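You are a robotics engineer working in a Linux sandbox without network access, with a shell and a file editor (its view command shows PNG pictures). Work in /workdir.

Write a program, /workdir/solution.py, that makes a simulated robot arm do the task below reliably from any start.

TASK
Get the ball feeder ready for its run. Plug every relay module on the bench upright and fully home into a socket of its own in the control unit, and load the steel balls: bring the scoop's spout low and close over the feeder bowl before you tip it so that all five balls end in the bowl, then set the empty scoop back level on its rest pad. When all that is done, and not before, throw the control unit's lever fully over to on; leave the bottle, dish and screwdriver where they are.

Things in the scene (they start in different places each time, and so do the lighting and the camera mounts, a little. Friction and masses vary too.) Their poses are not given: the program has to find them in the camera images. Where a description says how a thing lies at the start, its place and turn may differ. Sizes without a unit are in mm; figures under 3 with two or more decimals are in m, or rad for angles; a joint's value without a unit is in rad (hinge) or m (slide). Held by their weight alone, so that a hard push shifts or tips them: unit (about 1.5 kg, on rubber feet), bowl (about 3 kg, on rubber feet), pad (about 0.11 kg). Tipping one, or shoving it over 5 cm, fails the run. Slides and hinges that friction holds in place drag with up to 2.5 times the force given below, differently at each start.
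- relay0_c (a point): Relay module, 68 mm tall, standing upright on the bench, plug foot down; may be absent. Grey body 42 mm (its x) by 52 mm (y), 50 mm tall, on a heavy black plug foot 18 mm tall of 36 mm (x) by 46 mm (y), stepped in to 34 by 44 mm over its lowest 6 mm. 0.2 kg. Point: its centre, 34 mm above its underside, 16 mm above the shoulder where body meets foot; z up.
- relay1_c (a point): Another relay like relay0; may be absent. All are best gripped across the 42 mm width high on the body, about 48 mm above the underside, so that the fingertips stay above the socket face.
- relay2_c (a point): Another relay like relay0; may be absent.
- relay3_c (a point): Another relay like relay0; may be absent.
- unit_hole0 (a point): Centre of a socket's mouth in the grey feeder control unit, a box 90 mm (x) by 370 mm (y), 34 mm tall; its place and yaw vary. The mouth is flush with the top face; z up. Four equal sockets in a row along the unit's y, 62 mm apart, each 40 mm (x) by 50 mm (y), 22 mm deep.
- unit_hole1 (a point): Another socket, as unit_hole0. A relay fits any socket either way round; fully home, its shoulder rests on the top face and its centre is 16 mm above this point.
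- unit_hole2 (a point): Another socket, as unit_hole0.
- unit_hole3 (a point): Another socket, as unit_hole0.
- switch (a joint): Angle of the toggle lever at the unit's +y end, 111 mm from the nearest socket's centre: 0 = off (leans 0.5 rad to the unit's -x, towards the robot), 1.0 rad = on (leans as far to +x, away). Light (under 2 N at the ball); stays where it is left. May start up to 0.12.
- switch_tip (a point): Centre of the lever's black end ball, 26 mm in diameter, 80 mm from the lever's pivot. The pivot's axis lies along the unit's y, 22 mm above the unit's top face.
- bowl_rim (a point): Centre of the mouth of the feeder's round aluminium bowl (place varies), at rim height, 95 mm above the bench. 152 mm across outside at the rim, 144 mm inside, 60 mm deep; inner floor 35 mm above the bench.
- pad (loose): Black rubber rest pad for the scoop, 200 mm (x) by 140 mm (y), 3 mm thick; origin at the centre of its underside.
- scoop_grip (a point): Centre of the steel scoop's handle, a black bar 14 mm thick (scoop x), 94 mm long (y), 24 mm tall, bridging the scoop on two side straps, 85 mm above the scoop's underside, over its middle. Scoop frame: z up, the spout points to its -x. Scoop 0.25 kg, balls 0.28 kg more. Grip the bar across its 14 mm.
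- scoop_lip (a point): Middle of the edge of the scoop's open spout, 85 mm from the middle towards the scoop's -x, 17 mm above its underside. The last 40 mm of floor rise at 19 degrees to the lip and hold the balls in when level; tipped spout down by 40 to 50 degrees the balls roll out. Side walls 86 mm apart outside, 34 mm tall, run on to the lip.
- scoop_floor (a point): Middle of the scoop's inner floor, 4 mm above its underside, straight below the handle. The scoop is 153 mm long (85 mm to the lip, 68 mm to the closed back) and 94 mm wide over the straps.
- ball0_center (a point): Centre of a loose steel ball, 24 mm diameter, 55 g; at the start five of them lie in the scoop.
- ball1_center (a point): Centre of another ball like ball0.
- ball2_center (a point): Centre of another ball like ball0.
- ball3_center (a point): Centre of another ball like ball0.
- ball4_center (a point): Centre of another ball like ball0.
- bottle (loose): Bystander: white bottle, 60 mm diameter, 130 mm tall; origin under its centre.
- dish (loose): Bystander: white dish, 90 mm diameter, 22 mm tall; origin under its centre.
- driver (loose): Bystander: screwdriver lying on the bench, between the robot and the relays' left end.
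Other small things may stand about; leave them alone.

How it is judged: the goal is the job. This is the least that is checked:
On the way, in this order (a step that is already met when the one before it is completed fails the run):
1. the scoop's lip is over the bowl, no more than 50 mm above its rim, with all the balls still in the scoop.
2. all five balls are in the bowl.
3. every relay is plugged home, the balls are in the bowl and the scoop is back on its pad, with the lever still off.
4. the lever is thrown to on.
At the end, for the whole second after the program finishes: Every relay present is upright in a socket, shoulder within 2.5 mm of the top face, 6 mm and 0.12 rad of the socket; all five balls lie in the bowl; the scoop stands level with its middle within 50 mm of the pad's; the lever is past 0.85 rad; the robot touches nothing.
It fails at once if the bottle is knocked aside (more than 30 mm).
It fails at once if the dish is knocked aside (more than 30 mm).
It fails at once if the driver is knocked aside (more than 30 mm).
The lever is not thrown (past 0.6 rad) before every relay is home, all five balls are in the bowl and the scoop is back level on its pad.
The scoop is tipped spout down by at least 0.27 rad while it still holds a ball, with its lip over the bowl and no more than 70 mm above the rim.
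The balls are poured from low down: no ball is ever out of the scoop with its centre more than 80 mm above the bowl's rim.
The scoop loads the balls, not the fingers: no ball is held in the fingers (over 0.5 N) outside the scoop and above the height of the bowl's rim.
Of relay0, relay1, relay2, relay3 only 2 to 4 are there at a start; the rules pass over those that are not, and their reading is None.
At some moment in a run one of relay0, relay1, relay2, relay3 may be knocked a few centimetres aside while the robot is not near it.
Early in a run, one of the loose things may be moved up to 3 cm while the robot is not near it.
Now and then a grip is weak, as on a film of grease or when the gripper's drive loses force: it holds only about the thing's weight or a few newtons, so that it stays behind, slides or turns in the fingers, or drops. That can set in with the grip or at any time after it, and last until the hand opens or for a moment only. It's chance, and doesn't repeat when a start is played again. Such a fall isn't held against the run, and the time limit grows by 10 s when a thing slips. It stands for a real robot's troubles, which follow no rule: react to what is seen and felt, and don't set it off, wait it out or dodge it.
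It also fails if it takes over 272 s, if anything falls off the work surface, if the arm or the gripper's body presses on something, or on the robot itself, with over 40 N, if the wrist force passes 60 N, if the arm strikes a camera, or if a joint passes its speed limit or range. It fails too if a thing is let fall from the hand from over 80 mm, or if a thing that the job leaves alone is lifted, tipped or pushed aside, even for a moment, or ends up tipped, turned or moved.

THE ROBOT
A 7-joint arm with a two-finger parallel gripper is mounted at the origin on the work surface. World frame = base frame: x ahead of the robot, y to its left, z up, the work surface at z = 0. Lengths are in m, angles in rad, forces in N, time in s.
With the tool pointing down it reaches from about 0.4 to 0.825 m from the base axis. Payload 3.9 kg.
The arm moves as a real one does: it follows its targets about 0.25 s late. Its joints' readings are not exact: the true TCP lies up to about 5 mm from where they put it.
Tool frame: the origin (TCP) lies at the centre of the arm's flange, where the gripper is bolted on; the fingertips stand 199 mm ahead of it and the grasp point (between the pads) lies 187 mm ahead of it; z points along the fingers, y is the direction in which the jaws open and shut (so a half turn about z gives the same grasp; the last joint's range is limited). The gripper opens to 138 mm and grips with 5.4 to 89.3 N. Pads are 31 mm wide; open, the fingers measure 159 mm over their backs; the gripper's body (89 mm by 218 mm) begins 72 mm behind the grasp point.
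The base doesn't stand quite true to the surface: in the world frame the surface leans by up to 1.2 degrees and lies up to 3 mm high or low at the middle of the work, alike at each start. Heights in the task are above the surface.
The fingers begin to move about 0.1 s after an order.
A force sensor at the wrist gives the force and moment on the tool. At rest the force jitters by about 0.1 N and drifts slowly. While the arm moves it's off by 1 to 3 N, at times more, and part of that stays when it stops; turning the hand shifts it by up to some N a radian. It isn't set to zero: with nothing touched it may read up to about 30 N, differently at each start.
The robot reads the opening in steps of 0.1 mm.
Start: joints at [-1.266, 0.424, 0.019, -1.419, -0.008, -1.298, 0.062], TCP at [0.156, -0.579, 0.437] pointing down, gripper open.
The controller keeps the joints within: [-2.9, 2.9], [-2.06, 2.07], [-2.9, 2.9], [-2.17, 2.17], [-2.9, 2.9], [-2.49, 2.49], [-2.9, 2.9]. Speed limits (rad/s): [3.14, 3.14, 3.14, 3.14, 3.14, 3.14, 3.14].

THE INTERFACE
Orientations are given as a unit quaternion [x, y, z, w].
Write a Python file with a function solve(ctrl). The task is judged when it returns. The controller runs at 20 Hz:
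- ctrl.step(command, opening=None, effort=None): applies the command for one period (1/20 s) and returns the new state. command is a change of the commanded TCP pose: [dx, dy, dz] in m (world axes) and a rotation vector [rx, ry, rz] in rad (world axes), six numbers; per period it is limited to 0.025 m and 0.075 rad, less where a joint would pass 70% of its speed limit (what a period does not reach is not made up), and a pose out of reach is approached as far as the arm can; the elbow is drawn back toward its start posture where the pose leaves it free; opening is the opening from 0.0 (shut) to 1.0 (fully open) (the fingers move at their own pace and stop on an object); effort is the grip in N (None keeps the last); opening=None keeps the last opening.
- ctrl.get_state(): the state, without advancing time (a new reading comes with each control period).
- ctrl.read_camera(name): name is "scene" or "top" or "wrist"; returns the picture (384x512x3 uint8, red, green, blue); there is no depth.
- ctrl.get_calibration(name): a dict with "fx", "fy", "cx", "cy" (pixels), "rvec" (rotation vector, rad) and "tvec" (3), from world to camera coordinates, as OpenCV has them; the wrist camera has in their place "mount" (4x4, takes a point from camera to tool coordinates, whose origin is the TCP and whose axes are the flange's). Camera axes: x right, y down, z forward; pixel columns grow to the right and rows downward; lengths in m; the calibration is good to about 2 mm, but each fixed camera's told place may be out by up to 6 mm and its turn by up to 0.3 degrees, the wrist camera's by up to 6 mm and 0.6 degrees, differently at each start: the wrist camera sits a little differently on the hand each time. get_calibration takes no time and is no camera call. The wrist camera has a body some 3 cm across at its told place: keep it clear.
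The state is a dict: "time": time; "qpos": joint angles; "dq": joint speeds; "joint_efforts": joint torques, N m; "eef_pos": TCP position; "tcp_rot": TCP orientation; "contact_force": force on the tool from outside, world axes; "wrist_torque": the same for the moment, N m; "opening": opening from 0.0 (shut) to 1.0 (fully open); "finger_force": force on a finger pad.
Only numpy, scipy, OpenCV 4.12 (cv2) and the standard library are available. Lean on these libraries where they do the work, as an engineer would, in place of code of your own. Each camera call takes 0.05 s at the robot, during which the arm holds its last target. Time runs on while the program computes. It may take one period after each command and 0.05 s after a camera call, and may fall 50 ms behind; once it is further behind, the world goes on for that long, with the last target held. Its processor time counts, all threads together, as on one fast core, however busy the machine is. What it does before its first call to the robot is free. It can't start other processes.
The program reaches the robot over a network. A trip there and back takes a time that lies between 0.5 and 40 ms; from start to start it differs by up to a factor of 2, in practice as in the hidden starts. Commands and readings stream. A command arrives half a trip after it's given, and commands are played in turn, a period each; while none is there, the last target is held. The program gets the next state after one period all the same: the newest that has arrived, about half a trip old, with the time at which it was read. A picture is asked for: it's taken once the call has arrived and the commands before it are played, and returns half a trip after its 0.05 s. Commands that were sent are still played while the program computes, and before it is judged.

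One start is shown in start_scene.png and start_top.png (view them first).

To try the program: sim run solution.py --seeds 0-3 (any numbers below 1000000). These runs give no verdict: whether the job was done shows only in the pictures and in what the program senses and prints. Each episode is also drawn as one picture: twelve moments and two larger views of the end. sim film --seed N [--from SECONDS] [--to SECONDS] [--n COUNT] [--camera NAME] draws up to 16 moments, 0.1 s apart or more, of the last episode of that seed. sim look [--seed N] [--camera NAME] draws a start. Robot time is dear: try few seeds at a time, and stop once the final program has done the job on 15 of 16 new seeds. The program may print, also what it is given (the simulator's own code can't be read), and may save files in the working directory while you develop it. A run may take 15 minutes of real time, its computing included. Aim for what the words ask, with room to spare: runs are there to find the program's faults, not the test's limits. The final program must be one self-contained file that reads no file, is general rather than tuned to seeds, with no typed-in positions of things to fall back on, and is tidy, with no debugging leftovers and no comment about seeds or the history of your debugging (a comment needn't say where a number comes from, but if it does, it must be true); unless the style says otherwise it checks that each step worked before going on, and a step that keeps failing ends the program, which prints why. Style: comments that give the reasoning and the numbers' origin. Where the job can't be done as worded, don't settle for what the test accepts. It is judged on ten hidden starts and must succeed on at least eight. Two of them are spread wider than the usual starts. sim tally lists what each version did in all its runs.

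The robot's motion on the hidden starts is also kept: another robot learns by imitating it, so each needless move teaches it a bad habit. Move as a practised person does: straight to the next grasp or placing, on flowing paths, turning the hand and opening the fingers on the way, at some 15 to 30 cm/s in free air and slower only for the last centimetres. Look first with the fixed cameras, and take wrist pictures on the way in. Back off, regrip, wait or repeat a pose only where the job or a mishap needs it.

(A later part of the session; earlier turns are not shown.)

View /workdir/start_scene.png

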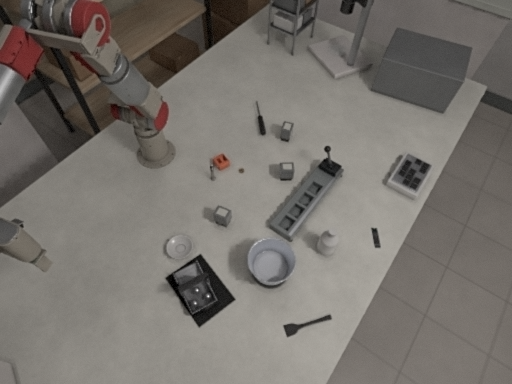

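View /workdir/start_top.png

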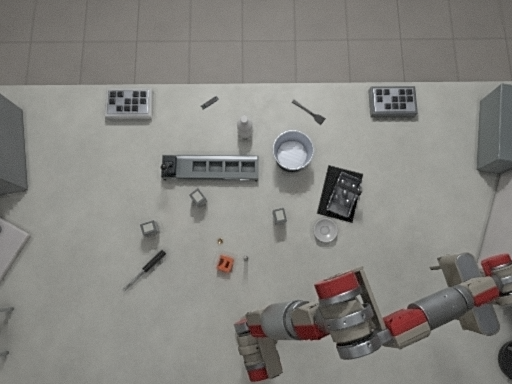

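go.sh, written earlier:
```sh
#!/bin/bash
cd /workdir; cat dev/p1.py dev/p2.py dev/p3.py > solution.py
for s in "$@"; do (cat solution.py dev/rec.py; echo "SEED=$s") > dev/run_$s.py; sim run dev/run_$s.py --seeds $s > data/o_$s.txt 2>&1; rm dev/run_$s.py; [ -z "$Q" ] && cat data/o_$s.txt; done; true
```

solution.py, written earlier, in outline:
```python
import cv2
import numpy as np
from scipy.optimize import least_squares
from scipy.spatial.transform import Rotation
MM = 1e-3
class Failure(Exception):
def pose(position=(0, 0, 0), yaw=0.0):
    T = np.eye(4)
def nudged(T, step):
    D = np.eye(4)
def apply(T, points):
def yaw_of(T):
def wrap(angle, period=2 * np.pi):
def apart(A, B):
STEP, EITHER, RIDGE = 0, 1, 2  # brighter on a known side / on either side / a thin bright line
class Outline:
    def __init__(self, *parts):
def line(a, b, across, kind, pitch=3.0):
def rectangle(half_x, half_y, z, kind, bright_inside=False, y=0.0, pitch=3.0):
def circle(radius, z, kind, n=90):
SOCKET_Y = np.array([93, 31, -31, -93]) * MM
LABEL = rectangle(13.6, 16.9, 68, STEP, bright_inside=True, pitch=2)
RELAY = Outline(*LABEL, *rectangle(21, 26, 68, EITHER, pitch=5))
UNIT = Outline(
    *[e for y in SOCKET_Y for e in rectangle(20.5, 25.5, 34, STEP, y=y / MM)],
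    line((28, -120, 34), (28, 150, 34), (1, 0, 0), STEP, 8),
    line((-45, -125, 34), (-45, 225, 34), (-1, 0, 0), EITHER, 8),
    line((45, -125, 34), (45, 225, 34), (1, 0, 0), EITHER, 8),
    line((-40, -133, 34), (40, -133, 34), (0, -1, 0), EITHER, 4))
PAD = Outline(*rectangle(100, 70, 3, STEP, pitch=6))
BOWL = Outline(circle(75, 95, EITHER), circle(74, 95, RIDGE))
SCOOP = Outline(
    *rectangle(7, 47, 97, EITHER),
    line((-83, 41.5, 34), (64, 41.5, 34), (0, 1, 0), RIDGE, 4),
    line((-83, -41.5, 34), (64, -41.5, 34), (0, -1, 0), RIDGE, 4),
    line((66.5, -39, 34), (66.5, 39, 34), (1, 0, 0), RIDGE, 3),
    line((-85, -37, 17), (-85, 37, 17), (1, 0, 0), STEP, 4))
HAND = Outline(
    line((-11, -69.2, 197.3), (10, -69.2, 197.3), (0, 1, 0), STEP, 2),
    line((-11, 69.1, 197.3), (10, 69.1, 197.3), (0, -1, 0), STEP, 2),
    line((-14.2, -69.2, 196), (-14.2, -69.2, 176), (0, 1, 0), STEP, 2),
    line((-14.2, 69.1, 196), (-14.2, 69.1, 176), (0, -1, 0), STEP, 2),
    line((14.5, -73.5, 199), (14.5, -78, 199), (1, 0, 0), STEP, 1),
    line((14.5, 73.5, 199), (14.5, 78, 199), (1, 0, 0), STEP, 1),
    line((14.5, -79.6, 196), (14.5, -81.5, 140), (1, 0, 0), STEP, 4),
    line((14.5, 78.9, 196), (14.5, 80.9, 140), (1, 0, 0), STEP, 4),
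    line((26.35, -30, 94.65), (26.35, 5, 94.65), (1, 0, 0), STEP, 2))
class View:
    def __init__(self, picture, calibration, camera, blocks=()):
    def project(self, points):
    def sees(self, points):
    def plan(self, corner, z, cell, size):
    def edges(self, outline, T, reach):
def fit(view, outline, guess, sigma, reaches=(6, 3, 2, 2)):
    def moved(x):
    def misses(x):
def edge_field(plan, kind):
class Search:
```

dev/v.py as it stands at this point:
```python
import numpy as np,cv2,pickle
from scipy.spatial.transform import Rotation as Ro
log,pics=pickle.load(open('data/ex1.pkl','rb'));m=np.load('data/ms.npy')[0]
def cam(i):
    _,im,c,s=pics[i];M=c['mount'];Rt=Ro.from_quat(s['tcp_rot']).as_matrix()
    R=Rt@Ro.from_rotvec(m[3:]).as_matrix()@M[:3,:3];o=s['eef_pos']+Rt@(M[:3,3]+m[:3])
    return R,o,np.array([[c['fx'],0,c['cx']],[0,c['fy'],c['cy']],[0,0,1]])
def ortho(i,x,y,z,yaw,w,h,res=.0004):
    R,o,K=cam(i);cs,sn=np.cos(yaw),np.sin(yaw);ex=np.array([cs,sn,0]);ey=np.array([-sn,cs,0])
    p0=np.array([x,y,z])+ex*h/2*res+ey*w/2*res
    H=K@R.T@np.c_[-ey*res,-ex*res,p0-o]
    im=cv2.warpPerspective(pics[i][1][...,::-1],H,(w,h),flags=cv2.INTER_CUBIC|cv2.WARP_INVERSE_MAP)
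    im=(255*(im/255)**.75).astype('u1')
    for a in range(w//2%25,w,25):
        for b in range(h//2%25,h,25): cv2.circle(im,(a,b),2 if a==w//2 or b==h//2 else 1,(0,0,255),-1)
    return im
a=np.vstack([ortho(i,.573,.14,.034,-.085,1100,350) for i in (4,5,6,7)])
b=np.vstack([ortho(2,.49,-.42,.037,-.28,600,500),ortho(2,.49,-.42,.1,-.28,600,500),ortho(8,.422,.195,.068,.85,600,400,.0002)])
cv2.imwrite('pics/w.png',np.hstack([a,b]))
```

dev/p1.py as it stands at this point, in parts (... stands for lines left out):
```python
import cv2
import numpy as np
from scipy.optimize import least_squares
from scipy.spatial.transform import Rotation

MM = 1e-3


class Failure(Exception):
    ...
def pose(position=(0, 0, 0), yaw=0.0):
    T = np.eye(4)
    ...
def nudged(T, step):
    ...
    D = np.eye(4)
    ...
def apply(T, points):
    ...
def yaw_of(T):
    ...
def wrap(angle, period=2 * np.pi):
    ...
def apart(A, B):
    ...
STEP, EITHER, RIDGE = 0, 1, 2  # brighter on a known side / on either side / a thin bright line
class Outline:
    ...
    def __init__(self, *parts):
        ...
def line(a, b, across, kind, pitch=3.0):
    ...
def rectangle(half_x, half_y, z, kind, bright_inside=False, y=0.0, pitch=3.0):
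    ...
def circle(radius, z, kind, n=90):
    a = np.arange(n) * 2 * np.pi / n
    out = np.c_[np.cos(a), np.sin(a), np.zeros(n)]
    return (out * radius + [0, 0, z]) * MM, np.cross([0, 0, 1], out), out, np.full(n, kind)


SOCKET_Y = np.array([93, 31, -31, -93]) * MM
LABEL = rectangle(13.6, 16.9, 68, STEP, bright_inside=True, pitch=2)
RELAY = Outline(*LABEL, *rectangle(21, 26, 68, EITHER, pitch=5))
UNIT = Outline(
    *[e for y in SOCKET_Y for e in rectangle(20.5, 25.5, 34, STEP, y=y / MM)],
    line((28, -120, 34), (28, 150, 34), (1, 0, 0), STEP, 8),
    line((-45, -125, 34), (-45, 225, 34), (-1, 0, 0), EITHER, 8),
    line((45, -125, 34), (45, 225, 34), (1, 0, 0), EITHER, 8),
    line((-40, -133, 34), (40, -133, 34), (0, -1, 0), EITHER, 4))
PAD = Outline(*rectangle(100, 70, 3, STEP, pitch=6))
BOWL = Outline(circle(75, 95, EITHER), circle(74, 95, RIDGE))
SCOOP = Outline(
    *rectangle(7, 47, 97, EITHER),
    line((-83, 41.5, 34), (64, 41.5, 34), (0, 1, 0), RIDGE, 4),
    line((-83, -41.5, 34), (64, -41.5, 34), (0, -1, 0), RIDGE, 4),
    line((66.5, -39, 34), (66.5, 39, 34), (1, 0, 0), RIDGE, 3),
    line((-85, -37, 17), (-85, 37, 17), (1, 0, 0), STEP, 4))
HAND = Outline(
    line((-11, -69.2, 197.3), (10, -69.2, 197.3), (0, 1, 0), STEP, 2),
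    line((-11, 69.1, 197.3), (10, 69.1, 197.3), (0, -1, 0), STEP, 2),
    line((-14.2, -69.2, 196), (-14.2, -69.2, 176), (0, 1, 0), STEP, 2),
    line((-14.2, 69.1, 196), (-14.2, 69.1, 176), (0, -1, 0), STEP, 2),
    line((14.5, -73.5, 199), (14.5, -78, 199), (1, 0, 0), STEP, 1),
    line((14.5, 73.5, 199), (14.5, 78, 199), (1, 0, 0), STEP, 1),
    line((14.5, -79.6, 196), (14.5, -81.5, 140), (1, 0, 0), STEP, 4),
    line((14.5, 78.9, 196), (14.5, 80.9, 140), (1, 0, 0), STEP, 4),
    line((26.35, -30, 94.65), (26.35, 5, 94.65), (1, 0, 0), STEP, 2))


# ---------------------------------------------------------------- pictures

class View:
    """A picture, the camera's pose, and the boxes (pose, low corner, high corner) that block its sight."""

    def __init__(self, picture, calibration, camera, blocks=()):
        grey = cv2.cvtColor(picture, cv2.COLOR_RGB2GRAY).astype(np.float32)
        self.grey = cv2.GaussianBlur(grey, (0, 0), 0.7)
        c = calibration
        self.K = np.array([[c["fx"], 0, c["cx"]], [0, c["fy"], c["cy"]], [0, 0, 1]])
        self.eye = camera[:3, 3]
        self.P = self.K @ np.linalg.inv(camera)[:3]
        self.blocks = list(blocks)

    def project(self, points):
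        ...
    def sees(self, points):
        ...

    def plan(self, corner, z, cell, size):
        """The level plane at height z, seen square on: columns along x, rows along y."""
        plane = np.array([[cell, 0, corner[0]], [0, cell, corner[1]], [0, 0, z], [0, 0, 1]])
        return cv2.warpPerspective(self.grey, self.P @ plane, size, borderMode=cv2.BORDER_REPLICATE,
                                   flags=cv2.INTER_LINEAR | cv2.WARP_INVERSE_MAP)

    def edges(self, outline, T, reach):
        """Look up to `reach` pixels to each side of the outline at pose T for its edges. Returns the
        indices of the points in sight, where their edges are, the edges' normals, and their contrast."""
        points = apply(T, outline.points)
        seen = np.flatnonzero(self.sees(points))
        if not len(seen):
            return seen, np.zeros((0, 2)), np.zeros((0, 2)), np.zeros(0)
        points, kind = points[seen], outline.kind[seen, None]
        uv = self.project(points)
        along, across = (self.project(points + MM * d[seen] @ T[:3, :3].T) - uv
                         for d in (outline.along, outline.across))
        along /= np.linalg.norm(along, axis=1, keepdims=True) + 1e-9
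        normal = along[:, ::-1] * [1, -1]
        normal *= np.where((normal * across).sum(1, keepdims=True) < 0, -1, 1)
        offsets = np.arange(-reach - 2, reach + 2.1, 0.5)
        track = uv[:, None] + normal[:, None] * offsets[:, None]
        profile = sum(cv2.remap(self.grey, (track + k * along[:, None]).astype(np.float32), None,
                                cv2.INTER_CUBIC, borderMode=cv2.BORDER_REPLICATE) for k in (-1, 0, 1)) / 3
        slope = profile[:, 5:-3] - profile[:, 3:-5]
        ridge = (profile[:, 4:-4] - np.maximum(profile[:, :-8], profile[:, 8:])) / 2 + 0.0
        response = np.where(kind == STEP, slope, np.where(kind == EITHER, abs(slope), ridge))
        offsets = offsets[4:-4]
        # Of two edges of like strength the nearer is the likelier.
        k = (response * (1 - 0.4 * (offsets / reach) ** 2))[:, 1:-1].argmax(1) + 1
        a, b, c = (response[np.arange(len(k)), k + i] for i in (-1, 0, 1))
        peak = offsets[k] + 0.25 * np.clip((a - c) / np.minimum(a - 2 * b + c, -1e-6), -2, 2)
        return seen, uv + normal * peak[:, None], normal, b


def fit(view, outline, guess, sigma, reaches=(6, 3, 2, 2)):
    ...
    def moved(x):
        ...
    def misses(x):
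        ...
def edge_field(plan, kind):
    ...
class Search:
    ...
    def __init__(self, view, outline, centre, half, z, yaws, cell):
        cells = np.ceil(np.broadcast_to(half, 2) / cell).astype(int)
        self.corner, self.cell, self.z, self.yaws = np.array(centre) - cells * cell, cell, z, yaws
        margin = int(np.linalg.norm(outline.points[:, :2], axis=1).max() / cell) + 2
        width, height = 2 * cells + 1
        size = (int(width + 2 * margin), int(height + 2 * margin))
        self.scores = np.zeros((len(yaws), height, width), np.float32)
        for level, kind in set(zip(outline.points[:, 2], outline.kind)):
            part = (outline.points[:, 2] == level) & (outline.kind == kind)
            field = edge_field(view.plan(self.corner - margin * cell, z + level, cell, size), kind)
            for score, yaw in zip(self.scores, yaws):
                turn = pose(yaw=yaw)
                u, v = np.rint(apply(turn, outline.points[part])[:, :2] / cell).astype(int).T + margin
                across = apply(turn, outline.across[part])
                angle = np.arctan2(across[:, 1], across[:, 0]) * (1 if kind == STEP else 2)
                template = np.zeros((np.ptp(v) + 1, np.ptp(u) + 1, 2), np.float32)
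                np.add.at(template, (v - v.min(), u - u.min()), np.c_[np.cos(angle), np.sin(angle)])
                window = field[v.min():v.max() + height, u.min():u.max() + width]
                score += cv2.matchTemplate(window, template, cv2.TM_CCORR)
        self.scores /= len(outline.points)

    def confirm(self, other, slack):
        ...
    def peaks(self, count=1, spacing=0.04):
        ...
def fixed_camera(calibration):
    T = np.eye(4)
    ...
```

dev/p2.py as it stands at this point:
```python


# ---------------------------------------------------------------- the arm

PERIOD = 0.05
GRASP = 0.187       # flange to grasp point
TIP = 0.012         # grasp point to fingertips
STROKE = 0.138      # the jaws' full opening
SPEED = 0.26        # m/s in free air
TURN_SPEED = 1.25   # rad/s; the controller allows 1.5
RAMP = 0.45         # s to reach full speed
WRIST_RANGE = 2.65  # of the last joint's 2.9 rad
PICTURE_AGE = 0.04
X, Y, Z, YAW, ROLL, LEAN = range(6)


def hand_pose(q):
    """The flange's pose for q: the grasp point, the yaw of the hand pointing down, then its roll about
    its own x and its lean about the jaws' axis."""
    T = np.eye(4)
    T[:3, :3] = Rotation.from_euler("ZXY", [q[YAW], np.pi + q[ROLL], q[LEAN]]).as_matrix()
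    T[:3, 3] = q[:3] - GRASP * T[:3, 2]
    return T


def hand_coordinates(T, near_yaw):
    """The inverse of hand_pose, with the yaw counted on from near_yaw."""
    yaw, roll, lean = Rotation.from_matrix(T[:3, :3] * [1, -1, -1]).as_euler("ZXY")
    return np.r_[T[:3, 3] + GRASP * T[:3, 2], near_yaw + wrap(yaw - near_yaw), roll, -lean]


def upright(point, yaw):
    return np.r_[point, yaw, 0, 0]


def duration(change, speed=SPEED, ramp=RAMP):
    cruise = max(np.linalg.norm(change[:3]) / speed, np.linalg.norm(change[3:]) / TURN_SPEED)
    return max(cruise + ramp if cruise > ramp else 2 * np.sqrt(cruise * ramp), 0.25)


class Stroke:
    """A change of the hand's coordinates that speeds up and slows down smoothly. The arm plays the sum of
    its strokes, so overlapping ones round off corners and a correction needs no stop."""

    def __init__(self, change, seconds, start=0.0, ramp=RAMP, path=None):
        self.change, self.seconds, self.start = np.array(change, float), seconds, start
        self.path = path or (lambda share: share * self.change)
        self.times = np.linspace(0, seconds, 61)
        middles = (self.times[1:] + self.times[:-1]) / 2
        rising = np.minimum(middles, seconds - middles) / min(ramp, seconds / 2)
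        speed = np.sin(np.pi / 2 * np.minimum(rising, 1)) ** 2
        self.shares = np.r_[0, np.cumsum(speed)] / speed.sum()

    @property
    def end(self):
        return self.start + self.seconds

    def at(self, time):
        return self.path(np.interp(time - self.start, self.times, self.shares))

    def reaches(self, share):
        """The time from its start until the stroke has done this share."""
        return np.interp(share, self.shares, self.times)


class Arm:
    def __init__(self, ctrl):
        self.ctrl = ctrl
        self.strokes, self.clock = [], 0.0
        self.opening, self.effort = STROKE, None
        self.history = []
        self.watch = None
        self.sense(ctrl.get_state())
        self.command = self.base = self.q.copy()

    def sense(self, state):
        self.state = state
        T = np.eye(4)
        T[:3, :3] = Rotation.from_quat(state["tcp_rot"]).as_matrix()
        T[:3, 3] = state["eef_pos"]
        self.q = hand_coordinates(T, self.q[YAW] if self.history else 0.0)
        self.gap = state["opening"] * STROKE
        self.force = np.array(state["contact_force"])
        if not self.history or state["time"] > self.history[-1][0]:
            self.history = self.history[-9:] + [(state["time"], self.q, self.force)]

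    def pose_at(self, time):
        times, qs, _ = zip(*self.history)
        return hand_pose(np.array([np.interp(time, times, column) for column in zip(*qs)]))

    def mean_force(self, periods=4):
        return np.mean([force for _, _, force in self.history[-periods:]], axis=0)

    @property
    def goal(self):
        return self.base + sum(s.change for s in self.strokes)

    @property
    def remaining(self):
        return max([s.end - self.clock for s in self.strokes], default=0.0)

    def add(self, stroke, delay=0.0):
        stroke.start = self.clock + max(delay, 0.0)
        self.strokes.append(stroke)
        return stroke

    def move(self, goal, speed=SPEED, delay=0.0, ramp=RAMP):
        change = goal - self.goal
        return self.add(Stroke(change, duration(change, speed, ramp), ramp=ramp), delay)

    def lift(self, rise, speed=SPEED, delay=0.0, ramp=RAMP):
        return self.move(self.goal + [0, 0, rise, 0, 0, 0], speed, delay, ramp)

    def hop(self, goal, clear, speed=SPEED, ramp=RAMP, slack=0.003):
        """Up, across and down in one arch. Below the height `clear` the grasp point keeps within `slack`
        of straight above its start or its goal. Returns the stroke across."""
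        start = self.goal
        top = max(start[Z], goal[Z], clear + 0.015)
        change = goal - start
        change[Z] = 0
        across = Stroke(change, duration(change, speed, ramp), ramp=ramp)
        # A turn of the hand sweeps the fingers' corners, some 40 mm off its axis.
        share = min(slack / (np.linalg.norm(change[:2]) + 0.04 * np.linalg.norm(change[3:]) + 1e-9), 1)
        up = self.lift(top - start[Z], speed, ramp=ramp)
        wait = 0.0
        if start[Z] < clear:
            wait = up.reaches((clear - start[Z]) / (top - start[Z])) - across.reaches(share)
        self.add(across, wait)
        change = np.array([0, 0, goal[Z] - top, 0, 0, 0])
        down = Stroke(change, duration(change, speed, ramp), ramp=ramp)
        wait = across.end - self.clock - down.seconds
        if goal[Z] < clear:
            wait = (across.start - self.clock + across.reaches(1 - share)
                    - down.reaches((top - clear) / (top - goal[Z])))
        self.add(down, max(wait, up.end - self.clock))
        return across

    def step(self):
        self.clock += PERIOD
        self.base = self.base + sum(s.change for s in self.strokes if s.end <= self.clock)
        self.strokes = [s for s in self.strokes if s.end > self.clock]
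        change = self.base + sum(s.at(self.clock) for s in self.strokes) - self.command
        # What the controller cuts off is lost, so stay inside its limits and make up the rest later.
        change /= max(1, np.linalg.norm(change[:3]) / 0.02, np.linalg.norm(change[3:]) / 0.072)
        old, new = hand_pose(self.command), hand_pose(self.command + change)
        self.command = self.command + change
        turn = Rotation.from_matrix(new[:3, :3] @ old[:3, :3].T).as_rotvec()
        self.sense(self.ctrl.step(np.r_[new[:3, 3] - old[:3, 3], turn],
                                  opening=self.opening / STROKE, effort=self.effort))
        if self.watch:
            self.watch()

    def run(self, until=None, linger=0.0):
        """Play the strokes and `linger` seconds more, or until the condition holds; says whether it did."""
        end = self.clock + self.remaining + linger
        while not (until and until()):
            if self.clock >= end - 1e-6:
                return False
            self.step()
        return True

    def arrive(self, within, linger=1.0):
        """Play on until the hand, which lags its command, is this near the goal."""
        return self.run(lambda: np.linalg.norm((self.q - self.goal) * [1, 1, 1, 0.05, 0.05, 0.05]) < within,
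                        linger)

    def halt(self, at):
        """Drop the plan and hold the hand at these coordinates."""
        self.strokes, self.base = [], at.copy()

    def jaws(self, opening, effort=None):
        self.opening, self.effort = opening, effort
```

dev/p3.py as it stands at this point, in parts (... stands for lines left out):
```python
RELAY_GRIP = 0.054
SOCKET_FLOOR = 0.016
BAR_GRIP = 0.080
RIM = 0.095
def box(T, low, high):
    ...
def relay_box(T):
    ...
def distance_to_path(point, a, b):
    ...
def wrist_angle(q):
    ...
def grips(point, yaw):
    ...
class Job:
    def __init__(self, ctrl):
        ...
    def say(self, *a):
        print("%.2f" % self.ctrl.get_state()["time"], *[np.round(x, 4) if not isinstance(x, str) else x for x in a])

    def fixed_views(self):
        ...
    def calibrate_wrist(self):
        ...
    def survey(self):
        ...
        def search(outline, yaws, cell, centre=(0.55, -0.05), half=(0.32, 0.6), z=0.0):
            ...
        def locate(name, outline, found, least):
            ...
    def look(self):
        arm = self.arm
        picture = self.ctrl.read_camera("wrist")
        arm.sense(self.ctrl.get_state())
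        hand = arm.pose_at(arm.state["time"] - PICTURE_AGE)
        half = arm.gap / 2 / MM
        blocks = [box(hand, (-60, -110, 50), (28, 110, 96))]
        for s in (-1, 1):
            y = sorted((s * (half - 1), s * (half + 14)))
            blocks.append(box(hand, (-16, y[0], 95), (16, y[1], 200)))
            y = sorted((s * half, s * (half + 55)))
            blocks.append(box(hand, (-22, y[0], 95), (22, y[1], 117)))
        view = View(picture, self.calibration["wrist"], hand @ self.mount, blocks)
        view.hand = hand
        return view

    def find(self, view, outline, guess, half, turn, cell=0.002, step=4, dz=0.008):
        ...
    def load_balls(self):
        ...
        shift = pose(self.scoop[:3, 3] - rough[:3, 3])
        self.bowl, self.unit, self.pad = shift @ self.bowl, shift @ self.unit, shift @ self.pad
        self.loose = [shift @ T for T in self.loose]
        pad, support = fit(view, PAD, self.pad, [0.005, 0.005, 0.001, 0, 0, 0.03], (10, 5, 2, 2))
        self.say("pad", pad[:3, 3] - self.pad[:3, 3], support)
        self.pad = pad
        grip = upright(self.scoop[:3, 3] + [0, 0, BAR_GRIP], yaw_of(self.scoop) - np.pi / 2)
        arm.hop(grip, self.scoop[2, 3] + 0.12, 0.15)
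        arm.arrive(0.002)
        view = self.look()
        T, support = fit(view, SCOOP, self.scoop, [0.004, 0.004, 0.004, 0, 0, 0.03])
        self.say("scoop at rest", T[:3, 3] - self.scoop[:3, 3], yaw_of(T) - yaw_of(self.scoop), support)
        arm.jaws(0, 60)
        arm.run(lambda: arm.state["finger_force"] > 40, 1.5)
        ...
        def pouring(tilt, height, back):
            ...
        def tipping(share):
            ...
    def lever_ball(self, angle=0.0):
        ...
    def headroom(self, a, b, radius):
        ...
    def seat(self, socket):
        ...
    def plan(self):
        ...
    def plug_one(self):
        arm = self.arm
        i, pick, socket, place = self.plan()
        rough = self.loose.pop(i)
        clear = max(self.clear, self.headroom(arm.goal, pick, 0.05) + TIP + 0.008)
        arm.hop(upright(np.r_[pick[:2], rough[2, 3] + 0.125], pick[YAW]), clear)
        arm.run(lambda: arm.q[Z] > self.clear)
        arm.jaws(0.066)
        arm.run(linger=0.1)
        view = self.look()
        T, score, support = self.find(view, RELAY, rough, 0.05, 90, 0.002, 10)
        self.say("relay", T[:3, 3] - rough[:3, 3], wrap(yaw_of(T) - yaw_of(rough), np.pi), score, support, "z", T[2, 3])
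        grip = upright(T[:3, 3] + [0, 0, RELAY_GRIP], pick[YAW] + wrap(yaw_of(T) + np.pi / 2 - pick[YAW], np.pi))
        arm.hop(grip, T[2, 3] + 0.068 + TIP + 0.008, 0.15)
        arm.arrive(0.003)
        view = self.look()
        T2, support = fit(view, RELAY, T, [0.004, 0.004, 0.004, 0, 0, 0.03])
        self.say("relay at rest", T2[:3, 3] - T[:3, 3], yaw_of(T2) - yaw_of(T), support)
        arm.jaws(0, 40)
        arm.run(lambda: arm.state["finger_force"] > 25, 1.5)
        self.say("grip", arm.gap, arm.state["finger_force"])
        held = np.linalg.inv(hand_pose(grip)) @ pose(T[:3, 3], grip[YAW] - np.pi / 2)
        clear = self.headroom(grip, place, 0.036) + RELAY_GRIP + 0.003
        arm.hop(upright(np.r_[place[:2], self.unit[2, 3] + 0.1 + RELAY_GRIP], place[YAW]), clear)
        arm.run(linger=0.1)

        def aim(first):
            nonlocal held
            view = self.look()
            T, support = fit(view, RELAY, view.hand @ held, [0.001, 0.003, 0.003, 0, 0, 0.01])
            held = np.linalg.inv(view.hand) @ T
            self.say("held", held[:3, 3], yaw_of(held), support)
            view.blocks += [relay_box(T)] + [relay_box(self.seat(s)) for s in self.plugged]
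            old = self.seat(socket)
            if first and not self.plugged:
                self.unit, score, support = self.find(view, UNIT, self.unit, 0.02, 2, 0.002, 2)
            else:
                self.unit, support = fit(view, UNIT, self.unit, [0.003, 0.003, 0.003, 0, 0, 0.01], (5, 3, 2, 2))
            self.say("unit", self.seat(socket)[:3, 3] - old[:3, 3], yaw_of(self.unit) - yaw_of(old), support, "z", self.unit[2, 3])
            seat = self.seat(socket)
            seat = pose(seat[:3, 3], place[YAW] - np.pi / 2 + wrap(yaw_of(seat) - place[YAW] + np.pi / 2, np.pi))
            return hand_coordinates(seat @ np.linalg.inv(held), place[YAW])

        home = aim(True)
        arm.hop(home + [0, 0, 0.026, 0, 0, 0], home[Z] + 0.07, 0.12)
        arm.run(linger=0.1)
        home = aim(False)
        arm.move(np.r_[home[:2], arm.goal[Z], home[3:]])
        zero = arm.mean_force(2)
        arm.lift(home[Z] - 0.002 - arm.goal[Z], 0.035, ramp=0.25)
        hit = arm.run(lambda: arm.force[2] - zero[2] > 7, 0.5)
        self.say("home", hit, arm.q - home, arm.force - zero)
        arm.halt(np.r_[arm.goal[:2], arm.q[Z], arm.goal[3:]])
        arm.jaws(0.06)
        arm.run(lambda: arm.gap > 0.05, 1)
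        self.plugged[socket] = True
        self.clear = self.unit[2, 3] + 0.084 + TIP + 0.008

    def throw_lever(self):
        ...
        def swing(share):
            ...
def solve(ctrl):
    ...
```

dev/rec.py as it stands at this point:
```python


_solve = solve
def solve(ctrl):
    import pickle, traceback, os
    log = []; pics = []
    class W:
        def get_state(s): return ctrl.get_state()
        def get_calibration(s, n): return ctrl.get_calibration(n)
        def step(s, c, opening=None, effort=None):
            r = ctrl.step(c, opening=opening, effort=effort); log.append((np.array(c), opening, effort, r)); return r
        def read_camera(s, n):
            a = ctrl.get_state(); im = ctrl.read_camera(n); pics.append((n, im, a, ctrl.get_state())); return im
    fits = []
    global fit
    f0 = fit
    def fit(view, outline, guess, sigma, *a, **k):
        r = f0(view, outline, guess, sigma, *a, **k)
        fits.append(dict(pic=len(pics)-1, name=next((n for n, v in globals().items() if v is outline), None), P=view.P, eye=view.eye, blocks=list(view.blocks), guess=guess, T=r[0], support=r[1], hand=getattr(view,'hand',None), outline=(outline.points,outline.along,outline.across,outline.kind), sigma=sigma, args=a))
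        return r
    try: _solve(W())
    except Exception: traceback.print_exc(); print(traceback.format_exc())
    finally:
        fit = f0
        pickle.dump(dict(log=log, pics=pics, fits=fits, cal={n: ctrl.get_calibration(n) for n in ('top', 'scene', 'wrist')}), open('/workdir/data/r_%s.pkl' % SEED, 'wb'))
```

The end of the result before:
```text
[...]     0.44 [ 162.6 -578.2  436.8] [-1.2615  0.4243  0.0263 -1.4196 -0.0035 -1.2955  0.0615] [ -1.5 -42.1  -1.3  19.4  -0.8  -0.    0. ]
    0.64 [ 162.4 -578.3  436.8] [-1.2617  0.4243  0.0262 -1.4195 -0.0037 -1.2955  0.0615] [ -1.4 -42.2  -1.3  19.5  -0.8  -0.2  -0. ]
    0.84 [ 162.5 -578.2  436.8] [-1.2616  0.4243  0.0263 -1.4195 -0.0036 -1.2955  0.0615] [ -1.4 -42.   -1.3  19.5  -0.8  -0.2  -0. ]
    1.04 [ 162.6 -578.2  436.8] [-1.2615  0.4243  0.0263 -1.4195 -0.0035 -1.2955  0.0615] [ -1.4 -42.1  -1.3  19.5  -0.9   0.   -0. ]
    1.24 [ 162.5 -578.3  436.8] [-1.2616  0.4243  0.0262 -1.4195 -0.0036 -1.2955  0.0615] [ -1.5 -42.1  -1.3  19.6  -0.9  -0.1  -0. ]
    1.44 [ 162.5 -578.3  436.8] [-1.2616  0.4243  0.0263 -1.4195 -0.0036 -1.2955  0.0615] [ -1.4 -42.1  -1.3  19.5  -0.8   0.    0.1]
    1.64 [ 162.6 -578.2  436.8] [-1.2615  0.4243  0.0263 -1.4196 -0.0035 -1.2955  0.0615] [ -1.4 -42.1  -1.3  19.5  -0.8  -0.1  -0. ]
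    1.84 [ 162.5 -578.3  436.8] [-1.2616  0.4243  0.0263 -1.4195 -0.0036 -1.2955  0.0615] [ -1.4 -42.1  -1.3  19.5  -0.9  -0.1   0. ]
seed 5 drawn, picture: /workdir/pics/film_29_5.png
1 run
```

```bash
cd /workdir; cat > dev/geo.py <<'E'
import sys,pickle;sys.path.insert(0,'.')
from solution import *
np.set_printoptions(suppress=True,linewidth=200,precision=2)
q=np.array([-1.266, 0.424, 0.019, -1.419, -0.008, -1.298, 0.062]);sg=(1,1,1,-1,1,-1,1)
L=np.array([[0,.0328,.2339],[0,.0328,.251],[0,-.0285,.2509],[0,-.0285,.2031],[0,-.0207,.2031],[0,-.0207,.0721],[0,0,.0721]])
r=Rotation.identity();p=np.zeros(3)
for i in range(7): r=r*Rotation.from_rotvec(q[i]*sg[i]*np.array([0,0,1] if i%2==0 else [0,1,0]));p=p+r.apply(L[i])
T=np.eye(4);T[:3,:3]=r.as_matrix()*[-1,-1,1];T[:3,3]=p;print(p*1e3,hand_coordinates(T,0)*1e3)
log,pics=pickle.load(open('data/ex1.pkl','rb'));m=np.load('data/ms.npy')[0]
def view(i):
    _,im,c,s=pics[i];M=c['mount'].copy();M[:3,:3]=Rotation.from_rotvec(m[3:]).as_matrix()@M[:3,:3];M[:3,3]+=m[:3]
    H=np.eye(4);H[:3,:3]=Rotation.from_quat(s['tcp_rot']).as_matrix();H[:3,3]=s['eef_pos'];half=s['opening']*69
    b=[box(H,(-60,-110,50),(28,110,96))]+[box(H,(-16,y,95),(16,y+15,200)) for y in(half-1,-half-14)]
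    return View(im,c,H@M,b)
def resid(v,parts,T,reach=3):
    out=[]
    for pt in parts:
        o=Outline(pt);seen,f,n,c=v.edges(o,T,reach)
        if len(seen)<4: out.append(np.nan);continue
        P=apply(T,o.points[seen]);uv=v.project(P);k=((v.project(P+MM*o.across[seen]@T[:3,:3].T)-uv)*n).sum(1)
        out.append(np.median(((f-uv)*n).sum(1)/k))
    return np.array(out)
socks=[e for y in SOCKET_Y for e in rectangle(20.5, 25.5, 34, STEP, y=y / MM)]
ext=[line((28,-120,34),(28,150,34),(1,0,0),STEP,8),line((40,-120,34),(40,150,34),(-1,0,0),STEP,8),line((-45,-125,34),(-45,225,34),(-1,0,0),EITHER,8),line((45,-125,34),(45,225,34),(1,0,0),EITHER,8),line((-40,-133,34),(40,-133,34),(0,-1,0),EITHER,4),line((-40,237,34),(40,237,34),(0,1,0),EITHER,4)]
if __name__=='__main__':
  for i in (4,5,6,7):
    v=view(i);T=Search(v,UNIT,(.57,.1),.02,.005,np.arange(-.15,-.03,.02),.002).peaks()[0][0]
    for sg in ([.005,.005,.01,0,0,.03],[.005,.005,.01,.02,.02,.03]):
        T2,s=fit(v,UNIT,T,sg);print(i,T2[:3,3]*1e3,T2[:3,2]*1e3,yaw_of(T2),s)
    print(resid(v,socks,T2),resid(v,ext,T2))
  for i in (6,7,8):
    v=view(i);T=Search(v,RELAY,(.42,.19),.02,.005,np.arange(.7,1,.05),.002).peaks()[0][0]
    T2,s=fit(v,RELAY,T,[.005,.005,.01,0,0,.1]);print(i,T2[:3,3]*1e3,s,resid(v,LABEL,T2),resid(v,rectangle(21,26,68,EITHER),T2))
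  for i in (1,2):
    v=view(i);T=Search(v,SCOOP,(.495,-.425),.02,.0,np.arange(-.5,-.3,.03),.002).peaks()[0][0]
    T2,s=fit(v,SCOOP,T,[.005,.005,.01,0,0,.1]);print(i,T2[:3,3]*1e3,s)
    T2,s=fit(v,PAD,pose((.49,-.412,0),-.19),[.005,.005,.01,0,0,.1],(12,6,3,2));print(i,T2[:3,3]*1e3,s)
  v=view(3);T2,s=fit(v,BOWL,pose((.637,-.233,0)),[.005,.005,.01,0,0,0],(12,6,3,2));print(T2[:3,3]*1e3,s,resid(v,[circle(55,35,EITHER)],T2,5))
E
python3 dev/geo.py
```

```text
[ 155.95 -579.46  437.53] [  156.01  -579.57   250.53 -1308.53     0.15     0.66]
4 [563.43 103.79   8.18] [   0.    0. 1000.] -0.08770362680335128 0.9296187683284457
4 [563.15 104.04   7.73] [  6.42  -9.33 999.94] -0.08895019005024606 0.9354838709677419
[ 0.66  1.26  0.68  0.13  0.55  0.96  0.75 -0.02  0.44  0.28  0.23  0.1   0.48  0.18  0.58  0.73] [ 1.04 -0.36 -0.24 -0.73 -0.06   nan]
5 [563.58 103.29   6.82] [   0.    0. 1000.] -0.08754904333950653 0.7418181818181818
5 [563.37 103.16   6.56] [  6.6    4.79 999.97] -0.08694987821882078 0.7490909090909091
[ nan 0.48  nan  nan 1.37 1.09 0.33 1.46 0.55 0.42 0.25 0.13 0.42 0.43 0.08 0.41] [ 0.71 -0.26 -0.32 -0.66 -0.2    nan]
6 [563.43 103.55   9.67] [   0.    0. 1000.] -0.0919502629861179 0.8716577540106952
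6 [563.46 103.74   9.28] [ -2.81  -7.05 999.97] -0.09294752428346731 0.8609625668449198
[ 0.52  0.58  0.38  0.06  0.47 -0.02  0.27  0.43   nan   nan   nan   nan   nan   nan   nan   nan] [ 0.88 -0.05 -0.16 -1.08   nan -1.23]
7 [561.71 104.47   9.78] [   0.    0. 1000.] -0.09773298744646582 0.6953125
7 [562.33 103.98  10.09] [-18.65  19.49 999.64] -0.10119062590691177 0.71484375
[ 0.77  0.98  0.09 -0.03  0.14  0.41  0.26  0.07 -0.06 -0.3   0.14  0.56   nan   nan   nan   nan] [ 0.51 -0.09  1.28 -1.44   nan  1.11]
6 [412.01 191.97  -8.31] 0.8555555555555555 [-0.   -0.4   0.11 -1.28] [-0.29 -0.21  0.02 -0.12]
7 [416.94 194.58  -0.15] 0.9888888888888889 [ 0.3  -0.35  0.42 -0.46] [ 0.23 -0.67  0.32 -0.76]
8 [417.23 194.15   0.83] 0.9 [ 0.27 -0.31  0.46 -0.5 ] [ 0.14 -0.63  0.23 -1.05]
1 [ 496.23 -426.85   -0.5 ] 0.9184782608695652
1 [ 489.17 -410.93   -4.16] 0.9732142857142857
2 [ 496.07 -427.21    0.31] 0.875
2 [ 488.88 -411.32   -3.82] 0.9719626168224299
[ 634.94 -228.03   -0.5 ] 0.8154761904761905 [1.09]
```

```bash
cd /workdir; python3 - <<'E'
import re
def sub(f,a,b):
    s=open(f).read();assert a in s,(f,a);open(f,'w').write(s.replace(a,b))
p='dev/p1.py'
sub(p,'rectangle(13.6, 16.9,','rectangle(13, 17,')
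sub(p,'''RELAY = Outline(*LABEL, *rectangle(21, 26, 68, EITHER, pitch=5))
''','''RELAY = Outline(*LABEL, *rectangle(20.5, 25.5, 68, EITHER, pitch=5))
HELD_RELAY = Outline(*LABEL, line((-18, 26, 18), (18, 26, 18), (0, 1, 0), EITHER, 1.5))
''')
sub(p,'rectangle(20.5, 25.5, 34, STEP','rectangle(21, 26, 34, STEP')
sub(p,'''    line((28, -120, 34), (28, 150, 34), (1, 0, 0), STEP, 8),
    line((-45, -125, 34), (-45, 225, 34), (-1, 0, 0), EITHER, 8),
    line((45, -125, 34), (45, 225, 34), (1, 0, 0), EITHER, 8),
    line((-40, -133, 34), (40, -133, 34), (0, -1, 0), EITHER, 4))''','''    line((28.8, -120, 34), (28.8, 150, 34), (1, 0, 0), STEP, 5),
    line((40, -120, 34), (40, 150, 34), (-1, 0, 0), STEP, 8),
    line((-44.7, -125, 34), (-44.7, 225, 34), (-1, 0, 0), EITHER, 8),
    line((44.4, -125, 34), (44.4, 225, 34), (1, 0, 0), EITHER, 8),
    line((-40, -132.8, 34), (40, -132.8, 34), (0, -1, 0), EITHER, 4),
    line((-40, 236.5, 34), (40, 236.5, 34), (0, 1, 0), EITHER, 4))''')
sub(p,'circle(74, 95, RIDGE))','circle(74, 95, RIDGE), circle(56, 35, EITHER, 45))')
s=open(p).read()
a=s.index('        self.blocks = list(blocks)');b=s.index('    def edges(')
s=s[:a]+'''        self.open = np.zeros(grey.shape, np.uint8)
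        self.open[4:-4, 4:-4] = 1

    def project(self, points):
        q = points @ self.P[:, :3].T + self.P[:, 3]
        return q[:, :2] / np.maximum(q[:, 2:], 1e-2)

    def hide(self, T, low, high):
        """Ignore from now on what this box (corners in mm, in the frame T) covers in the picture."""
        corners = apply(T, np.array(list(product(*zip(low, high)))) * MM)
        cv2.fillConvexPoly(self.open, cv2.convexHull(np.rint(self.project(corners)).astype(np.int32)), 0)

    def sees(self, points):
        u, v = np.clip(np.rint(self.project(points)), 0, np.array(self.open.shape[::-1]) - 1).astype(int).T
        return self.open[v, u] > 0

    def plan(self, corner, z, cell, size):
        """The level plane at height z seen square on (columns along x, rows along y), and where it is in sight."""
        H = self.P @ np.array([[cell, 0, corner[0]], [0, cell, corner[1]], [0, 0, z], [0, 0, 1]])
        return (cv2.warpPerspective(self.grey, H, size, flags=cv2.INTER_LINEAR | cv2.WARP_INVERSE_MAP),
                cv2.warpPerspective(self.open, H, size, flags=cv2.INTER_NEAREST | cv2.WARP_INVERSE_MAP))

'''+s[b:]
s=s.replace('camera, blocks=()):','camera):').replace('import cv2\n','from itertools import product\n\nimport cv2\n',1)
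s=s.replace('''            field = edge_field(view.plan(self.corner - margin * cell, z + level, cell, size), kind)
''','''            plan, in_sight = view.plan(self.corner - margin * cell, z + level, cell, size)
            field = edge_field(plan, kind) * in_sight[..., None]
''')
open(p,'w').write(s)
p='dev/p2.py'
sub(p,'self.command = self.base = self.q.copy()','self.command = self.base = START.copy()')
sub(p,'X, Y, Z, YAW','START = np.array([0.156, -0.5796, 0.2505, -1.3085, 0, 0])\nX, Y, Z, YAW')
sub(p,'ramp), 0.25)','ramp), 0.5)')
p='dev/p3.py'
s=open(p).read()
a=s.index('        blocks = [box(hand');b=s.index('        view.hand = hand')
s=s[:a]+'''        view = View(picture, self.calibration["wrist"], hand @ self.mount)
        view.hide(hand, (-60, -130, 50), (27.5, 130, 96))
        for s in (-1, 1):
            view.hide(hand, (-16, s * (half - 1), 95), (16, s * (half + 13), 200))
            view.hide(hand, (-22, s * half, 95), (22, s * (half + 55), 117))
'''+s[b:]
s=s.replace('np.round(x, 4)','np.round(np.array(x,float), 4)')
s=s.replace('''            view.blocks += [relay_box(T)] + [relay_box(self.seat(s)) for s in self.plugged]
''','''            for B in [T] + [self.seat(s) for s in self.plugged]:
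                view.hide(B, (-22, -27, 18), (22, 27, 69))
''')
s=s.replace('''fit(view, RELAY, view.hand @ held, [0.001, 0.003, 0.003, 0, 0, 0.01])''','''fit(view, HELD_RELAY, view.hand @ held, [0.001, 0.003, 0.003, 0.03, 0, 0.01])''')
s=s.replace('held[:3, 3], yaw_of(held), support','held[:3, 3], yaw_of(held), held[0, 2], support')
s=s.replace('''        arm.run(linger=0.1)

        def aim''','''        arm.run(lambda: arm.q[Z] > grip[Z] + 0.02)
        view = self.look()
        T, support = fit(view, HELD_RELAY, view.hand @ held, [0.001, 0.003, 0.003, 0.03, 0, 0.01])
        held = np.linalg.inv(view.hand) @ T
        self.say("held0", held[:3, 3], yaw_of(held), held[0, 2], support)
        arm.run(linger=0.1)

        def aim''')
s=s.replace('''arm.hop(home + [0, 0, 0.026, 0, 0, 0], home[Z] + 0.07, 0.12)
        arm.run(linger=0.1)''','''arm.move(np.r_[home[:2], arm.goal[Z], home[3:]], 0.05)
        arm.lift(home[Z] + 0.028 - arm.goal[Z], 0.12)
        arm.run(linger=0.1)''')
s=s.replace('''        arm.hop(grip, T[2, 3] + 0.068 + TIP + 0.008, 0.15)''','''        arm.move(np.r_[grip[:2], arm.goal[Z], grip[3:]], 0.08)
        arm.move(grip, 0.15)''')
s=s.replace('''        arm.hop(grip, self.scoop[2, 3] + 0.12, 0.15)''','''        arm.move(np.r_[grip[:2], arm.goal[Z], grip[3:]], 0.08)
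        arm.move(grip, 0.15)''')
open(p,'w').write(s)
sub('dev/rec.py','blocks=list(view.blocks)','open=np.packbits(view.open)')
E
cat >> dev/go.sh <<'E'
E
sed -i 's/rm dev\/run_$s.py; \[/rm dev\/run_$s.py; [/' dev/go.sh; time dev/go.sh 0 19 13
```

```text
seed 0: ran (47.51 s, 1.05 s of it while the program computed)
  peaks (forces smoothed over 0.04 s; joint_speed as a share of its limit): {'wrist_N': 14.61, 'joint_speed': 0.45}
  printed:
    1.19 survey [ 0.488  -0.4132 -0.1932] [ 0.4934 -0.4271 -0.3938] [ 0.6365 -0.233   0.    ] [ 0.5679  0.1013 -0.1021] [ 0.5063 -0.0811 -1.4303] [0.3343 0.3684 0.0799] [0.4246 0.1919 0.8649]
    1.27 mount [ 0.0031 -0.0017  0.0009] 1.0
    3.24 scoop [ 0.0037 -0.001  -0.0012] 0.012 0.6689 0.7485
    3.24 pad [-0.0009  0.0022 -0.0016] 0.9783
    4.57 scoop at rest [-0.001  -0.0003 -0.0004] 0.0004 0.637
    4.92 grip 0.0138 60.0347
    7.24 bowl [-0.0027  0.0018  0.0051] 0.3976
    13.76 set [-0.0002 -0.      0.0024  0.0016 -0.      0.0006] [  6.682   15.2609 -15.7825]
    16.44 relay [-0.0076  0.0028  0.0045] -0.0266 0.9113 0.869 z 0.0034
    17.62 relay at rest [ 0.0011 -0.0006  0.0006] -0.0071 0.9481
    17.92 grip 0.0419 39.9789
    18.54 held0 [ 0.0032 -0.0007  0.2392] 1.5747 -0.0129 0.9211
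    20.12 held [ 0.0034 -0.0007  0.2397] 1.5743 -0.0161 0.9868
    20.12 unit [-0.0087  0.0031  0.0105] 0.0108 0.9227 z 0.0093
    21.14 held [ 0.0037 -0.0007  0.2395] 1.5727 -0.0194 0.9868
    21.14 unit [ 0.0001 -0.0004  0.0003] 0.0003 0.849 z 0.0096
    22.79 home 0.0 [-0.0014  0.0001 -0.0029  0.0002  0.002  -0.0003] [0.4857 0.2626 0.1719]
    24.73 relay [-0.0114  0.0023  0.0078] 0.0363 0.8728 0.9286 z 0.0066
    25.91 relay at rest [ 0.0012 -0.0008 -0.0013] -0.0088 0.8831
    26.21 grip 0.0421 39.7161
    26.83 held0 [-0.0023 -0.0007  0.2412] 1.5725 0.007 1.0
    28.16 held [-0.0024 -0.0009  0.2413] 1.5714 0.0082 0.9342
    28.16 unit [-0.0007  0.0003  0.0004] -0.0113 0.8 z 0.0101
    29.28 held [-0.0042 -0.0008  0.2421] 1.5757 0.0285 0.9342
    29.28 unit [ 0.     -0.0001  0.001 ] 0.0059 0.8736 z 0.0111
    30.88 home 0.0 [-0.0002  0.0004 -0.0022  0.0004  0.0003  0.0006] [0.2827 0.4577 0.8506]
    33.61 relay [-0.0119  0.0004  0.0069] 0.0182 0.8997 0.9167 z 0.0058
    34.74 relay at rest [0.0001 0.0005 0.0004] -0.0026 0.9481
    35.04 grip 0.0421 39.7756
    35.67 held0 [ 0.0009 -0.0008  0.2402] 1.5751 -0.0091 1.0
    37.71 held [ 0.0009 -0.0009  0.2403] 1.5747 -0.008 0.9605
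    37.71 unit [0.0007 0.001  0.0024] 0.002 0.8121 z 0.0135
    38.83 held [-0.0018 -0.0007  0.2417] 1.5798 0.021 1.0
    38.83 unit [ 0.0003 -0.     -0.0017] -0.0 0.7315 z 0.0118
    39.88 home 1.0 [-0.0001 -0.0003  0.0055 -0.0001  0.0007 -0.0007] [-0.3971 -0.1804  7.2021]
seed 0 drawn, picture: /workdir/pics/film_30_0.png
1 run
seed 19: ran (42.28 s, 1.2 s of it while the program computed)
  peaks (forces smoothed over 0.04 s; joint_speed as a share of its limit): {'wrist_N': 39.27, 'joint_speed': 0.54}
  printed:
    1.28 survey [ 0.5879 -0.315   0.3636] [ 0.5819 -0.3126  0.4426] [ 0.5968 -0.1452  0.    ] [ 0.5192  0.1006 -0.0765] [0.4083 0.1386 0.8609] [ 0.4257  0.3121 -1.4739]
    1.36 mount [ 0.0019  0.003  -0.0004] 0.9894
    3.83 scoop [ 0.0021 -0.0051 -0.0027] 0.0016 0.6739 0.7886
    3.83 pad [-0.0009  0.0013 -0.0011] 0.9604
    5.16 scoop at rest [-0.0015 -0.001   0.0025] -0.0002 0.7643
    5.51 grip 0.0137 60.0336
    8.03 bowl [-0.0024  0.0011  0.0058] 0.592
    15.48 set [-0.0012 -0.0022  0.0023 -0.0022 -0.0002  0.0005] [ -8.0578 -13.7244  23.7618]
    18.51 relay [-0.0385 -0.0126  0.0042] 0.01 0.5741 0.9091 z 0.0015
    19.69 relay at rest [0.0004 0.0017 0.0026] -0.0188 0.4
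    19.99 grip 0.0421 39.8188
    20.62 held0 [-1.800e-03 -2.000e-04  2.377e-01] 1.5706 -0.0043 1.0
    21.90 held [-0.0017 -0.0003  0.2382] 1.5717 -0.0029 0.9605
    21.90 unit [-0.0034  0.0011  0.0106] -0.0134 0.9879 z 0.008
    22.98 held [-2.700e-03 -2.000e-04  2.389e-01] 1.5734 0.0062 0.9342
    22.98 unit [-0.0012 -0.0001 -0.0002] 0.0088 0.9036 z 0.0078
    24.38 home 1.0 [-0.0001 -0.     -0.0006  0.0021 -0.0009  0.0007] [-0.663  -0.3251  8.7272]
    27.35 relay [-0.0058  0.0012  0.0087] 0.0109 0.9151 0.9286 z 0.006
    28.48 relay at rest [-0.0001  0.0002  0.0003] 0.0035 0.987
    28.77 grip 0.0419 39.9698
    29.40 held0 [ 0.0009 -0.0003  0.2401] 1.5722 -0.0077 0.9211
    31.68 held [ 0.0023 -0.0004  0.2402] 1.5686 -0.029 1.0
    31.68 unit [-0.0015 -0.0012 -0.0004] -0.0036 0.8602 z 0.0074
    32.81 held [-0.0008 -0.0003  0.242 ] 1.5661 0.0031 0.9868
    32.81 unit [0.     0.0018 0.0015] -0.0003 0.8918 z 0.0088
    34.36 home 0.0 [ 0.     -0.0002 -0.0022 -0.0003 -0.0002  0.0004] [ 0.5896 -0.8682  0.4539]
seed 19 drawn, picture: /workdir/pics/film_31_19.png
1 run
seed 13: ran (57.18 s, 1.21 s of it while the program computed)
  peaks (forces smoothed over 0.04 s; joint_speed as a share of its limit): {'wrist_N': 27.38, 'joint_speed': 0.55}
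  printed:
    1.31 survey [ 0.4803 -0.4539 -0.1093] [ 0.4667 -0.4532 -0.1692] [ 0.4249 -0.1473 -0.1144] [ 0.6544  0.0647 -0.0435] [0.5495 0.1826 0.2529] [ 0.4519  0.3076 -0.479 ] [ 0.3909  0.3605 -0.2179] [0.5203 0.0867 0.6851]
    1.38 mount [ 0.0009 -0.0023  0.0025] 0.9787
    3.21 scoop [-0.0003 -0.0016 -0.0014] 0.0157 0.577 0.8343
    3.21 pad [ 0.0002  0.0017 -0.0013] 0.8454
    4.54 scoop at rest [-0.0003 -0.0009  0.0002] -0.0004 0.7083
    4.89 grip 0.0138 59.9966
    7.33 bowl [-0.0048  0.0018  0.001 ] 0.3613
    14.58 set [-0.0022 -0.0017  0.0019  0.0013 -0.014  -0.0015] [-8.3822 39.4318 34.0199]
    17.82 relay [-0.006   0.003   0.0044] 0.011 0.9304 0.9286 z 0.0029
    19.14 relay at rest [ 0.0001 -0.0012  0.0007] -0.0017 0.8442
    19.44 grip 0.0422 39.6699
    20.07 held0 [ 0.0007 -0.0004  0.2386] 1.5709 -0.0108 1.0
    21.21 held [ 4.000e-04 -1.000e-04  2.409e-01] 1.5716 -0.0201 1.0
    21.21 unit [-0.0068  0.0024  0.0097] 0.0059 0.8884 z 0.0083
    22.23 held [-1.70e-03  1.00e-04  2.42e-01] 1.5707 0.0024 0.9342
    22.23 unit [-0.0006 -0.0009  0.0003] 0.0048 0.8593 z 0.0086
    23.08 home 1.0 [-0.0009 -0.0009  0.0119  0.0004 -0.0081 -0.0012] [-1.5877  2.5991  8.4196]
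    24.47 relay [-0.0073  0.0019  0.0064] 0.0195 0.9317 0.9643 z 0.005
    25.70 relay at rest [ 0.0008 -0.0006  0.0005] -0.0033 0.8571
    26.00 grip 0.0422 39.5965
    26.62 held0 [-1.100e-03  1.000e-04  2.401e-01] 1.5662 0.0033 1.0
    27.71 held [-1.100e-03  2.000e-04  2.408e-01] 1.5664 0.0002 0.9474
    27.71 unit [ 0.0005  0.0021 -0.0006] -0.0004 0.8508 z 0.0081
    28.84 held [-0.0032  0.0003  0.2417] 1.5635 0.0226 0.8947
    28.84 unit [-0.0004 -0.0022 -0.0006] -0.0005 0.8794 z 0.0075
    29.79 home 1.0 [-0.0012 -0.0004  0.0088  0.0026 -0.0088 -0.    ] [-0.7782  1.3115  7.9352]
    32.22 relay [-0.0071  0.0007  0.0044] 0.0176 0.7954 0.9286 z 0.0029
    33.40 relay at rest [ 0.0009 -0.0013  0.0023] -0.0094 0.7403
    33.70 grip 0.0421 39.7078
    34.33 held0 [-1.000e-03  2.000e-04  2.394e-01] 1.5668 0.006 1.0
    36.51 held [-1.200e-03  2.000e-04  2.402e-01] 1.5668 0.0049 0.8947
    36.51 unit [0.0001 0.0017 0.0008] 0.002 0.8457 z 0.0083
    37.64 held [-0.0031  0.0003  0.2408] 1.5672 0.0279 0.8158
    37.64 unit [ 0.0001 -0.0014 -0.0014] -0.0029 0.8896 z 0.0068
    38.64 home 1.0 [-0.001  -0.0008  0.0083 -0.0003 -0.0087 -0.    ] [-0.256   1.5958  8.0913]
    41.83 relay [-0.0078 -0.0001  0.0083] 0.0226 0.7765 0.9231 z 0.0069
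    43.65 relay at rest [ 0.0003  0.0003 -0.0004] -0.0106 0.961
    43.95 grip 0.0419 39.9298
    44.58 held0 [ 0.0005 -0.0008  0.2402] 1.5712 -0.0135 1.0
    47.32 held [-1.600e-03 -1.000e-04  2.441e-01] 1.5647 -0.0096 0.9211
    47.32 unit [0.0004 0.0008 0.0014] 0.0001 0.8 z 0.0082
    48.39 held [-0.0023 -0.      0.2447] 1.5689 -0.0035 0.9737
    48.39 unit [-0.0001 -0.001  -0.0009] 0.0012 0.8167 z 0.0073
    49.29 home 1.0 [-0.0005 -0.0018  0.0126  0.001  -0.0058  0.0004] [-0.491   0.3634  7.4733]
seed 13 drawn, picture: /workdir/pics/film_32_13.png
1 run

real	2m34.451s
user	0m0.081s
sys	0m0.020s
```

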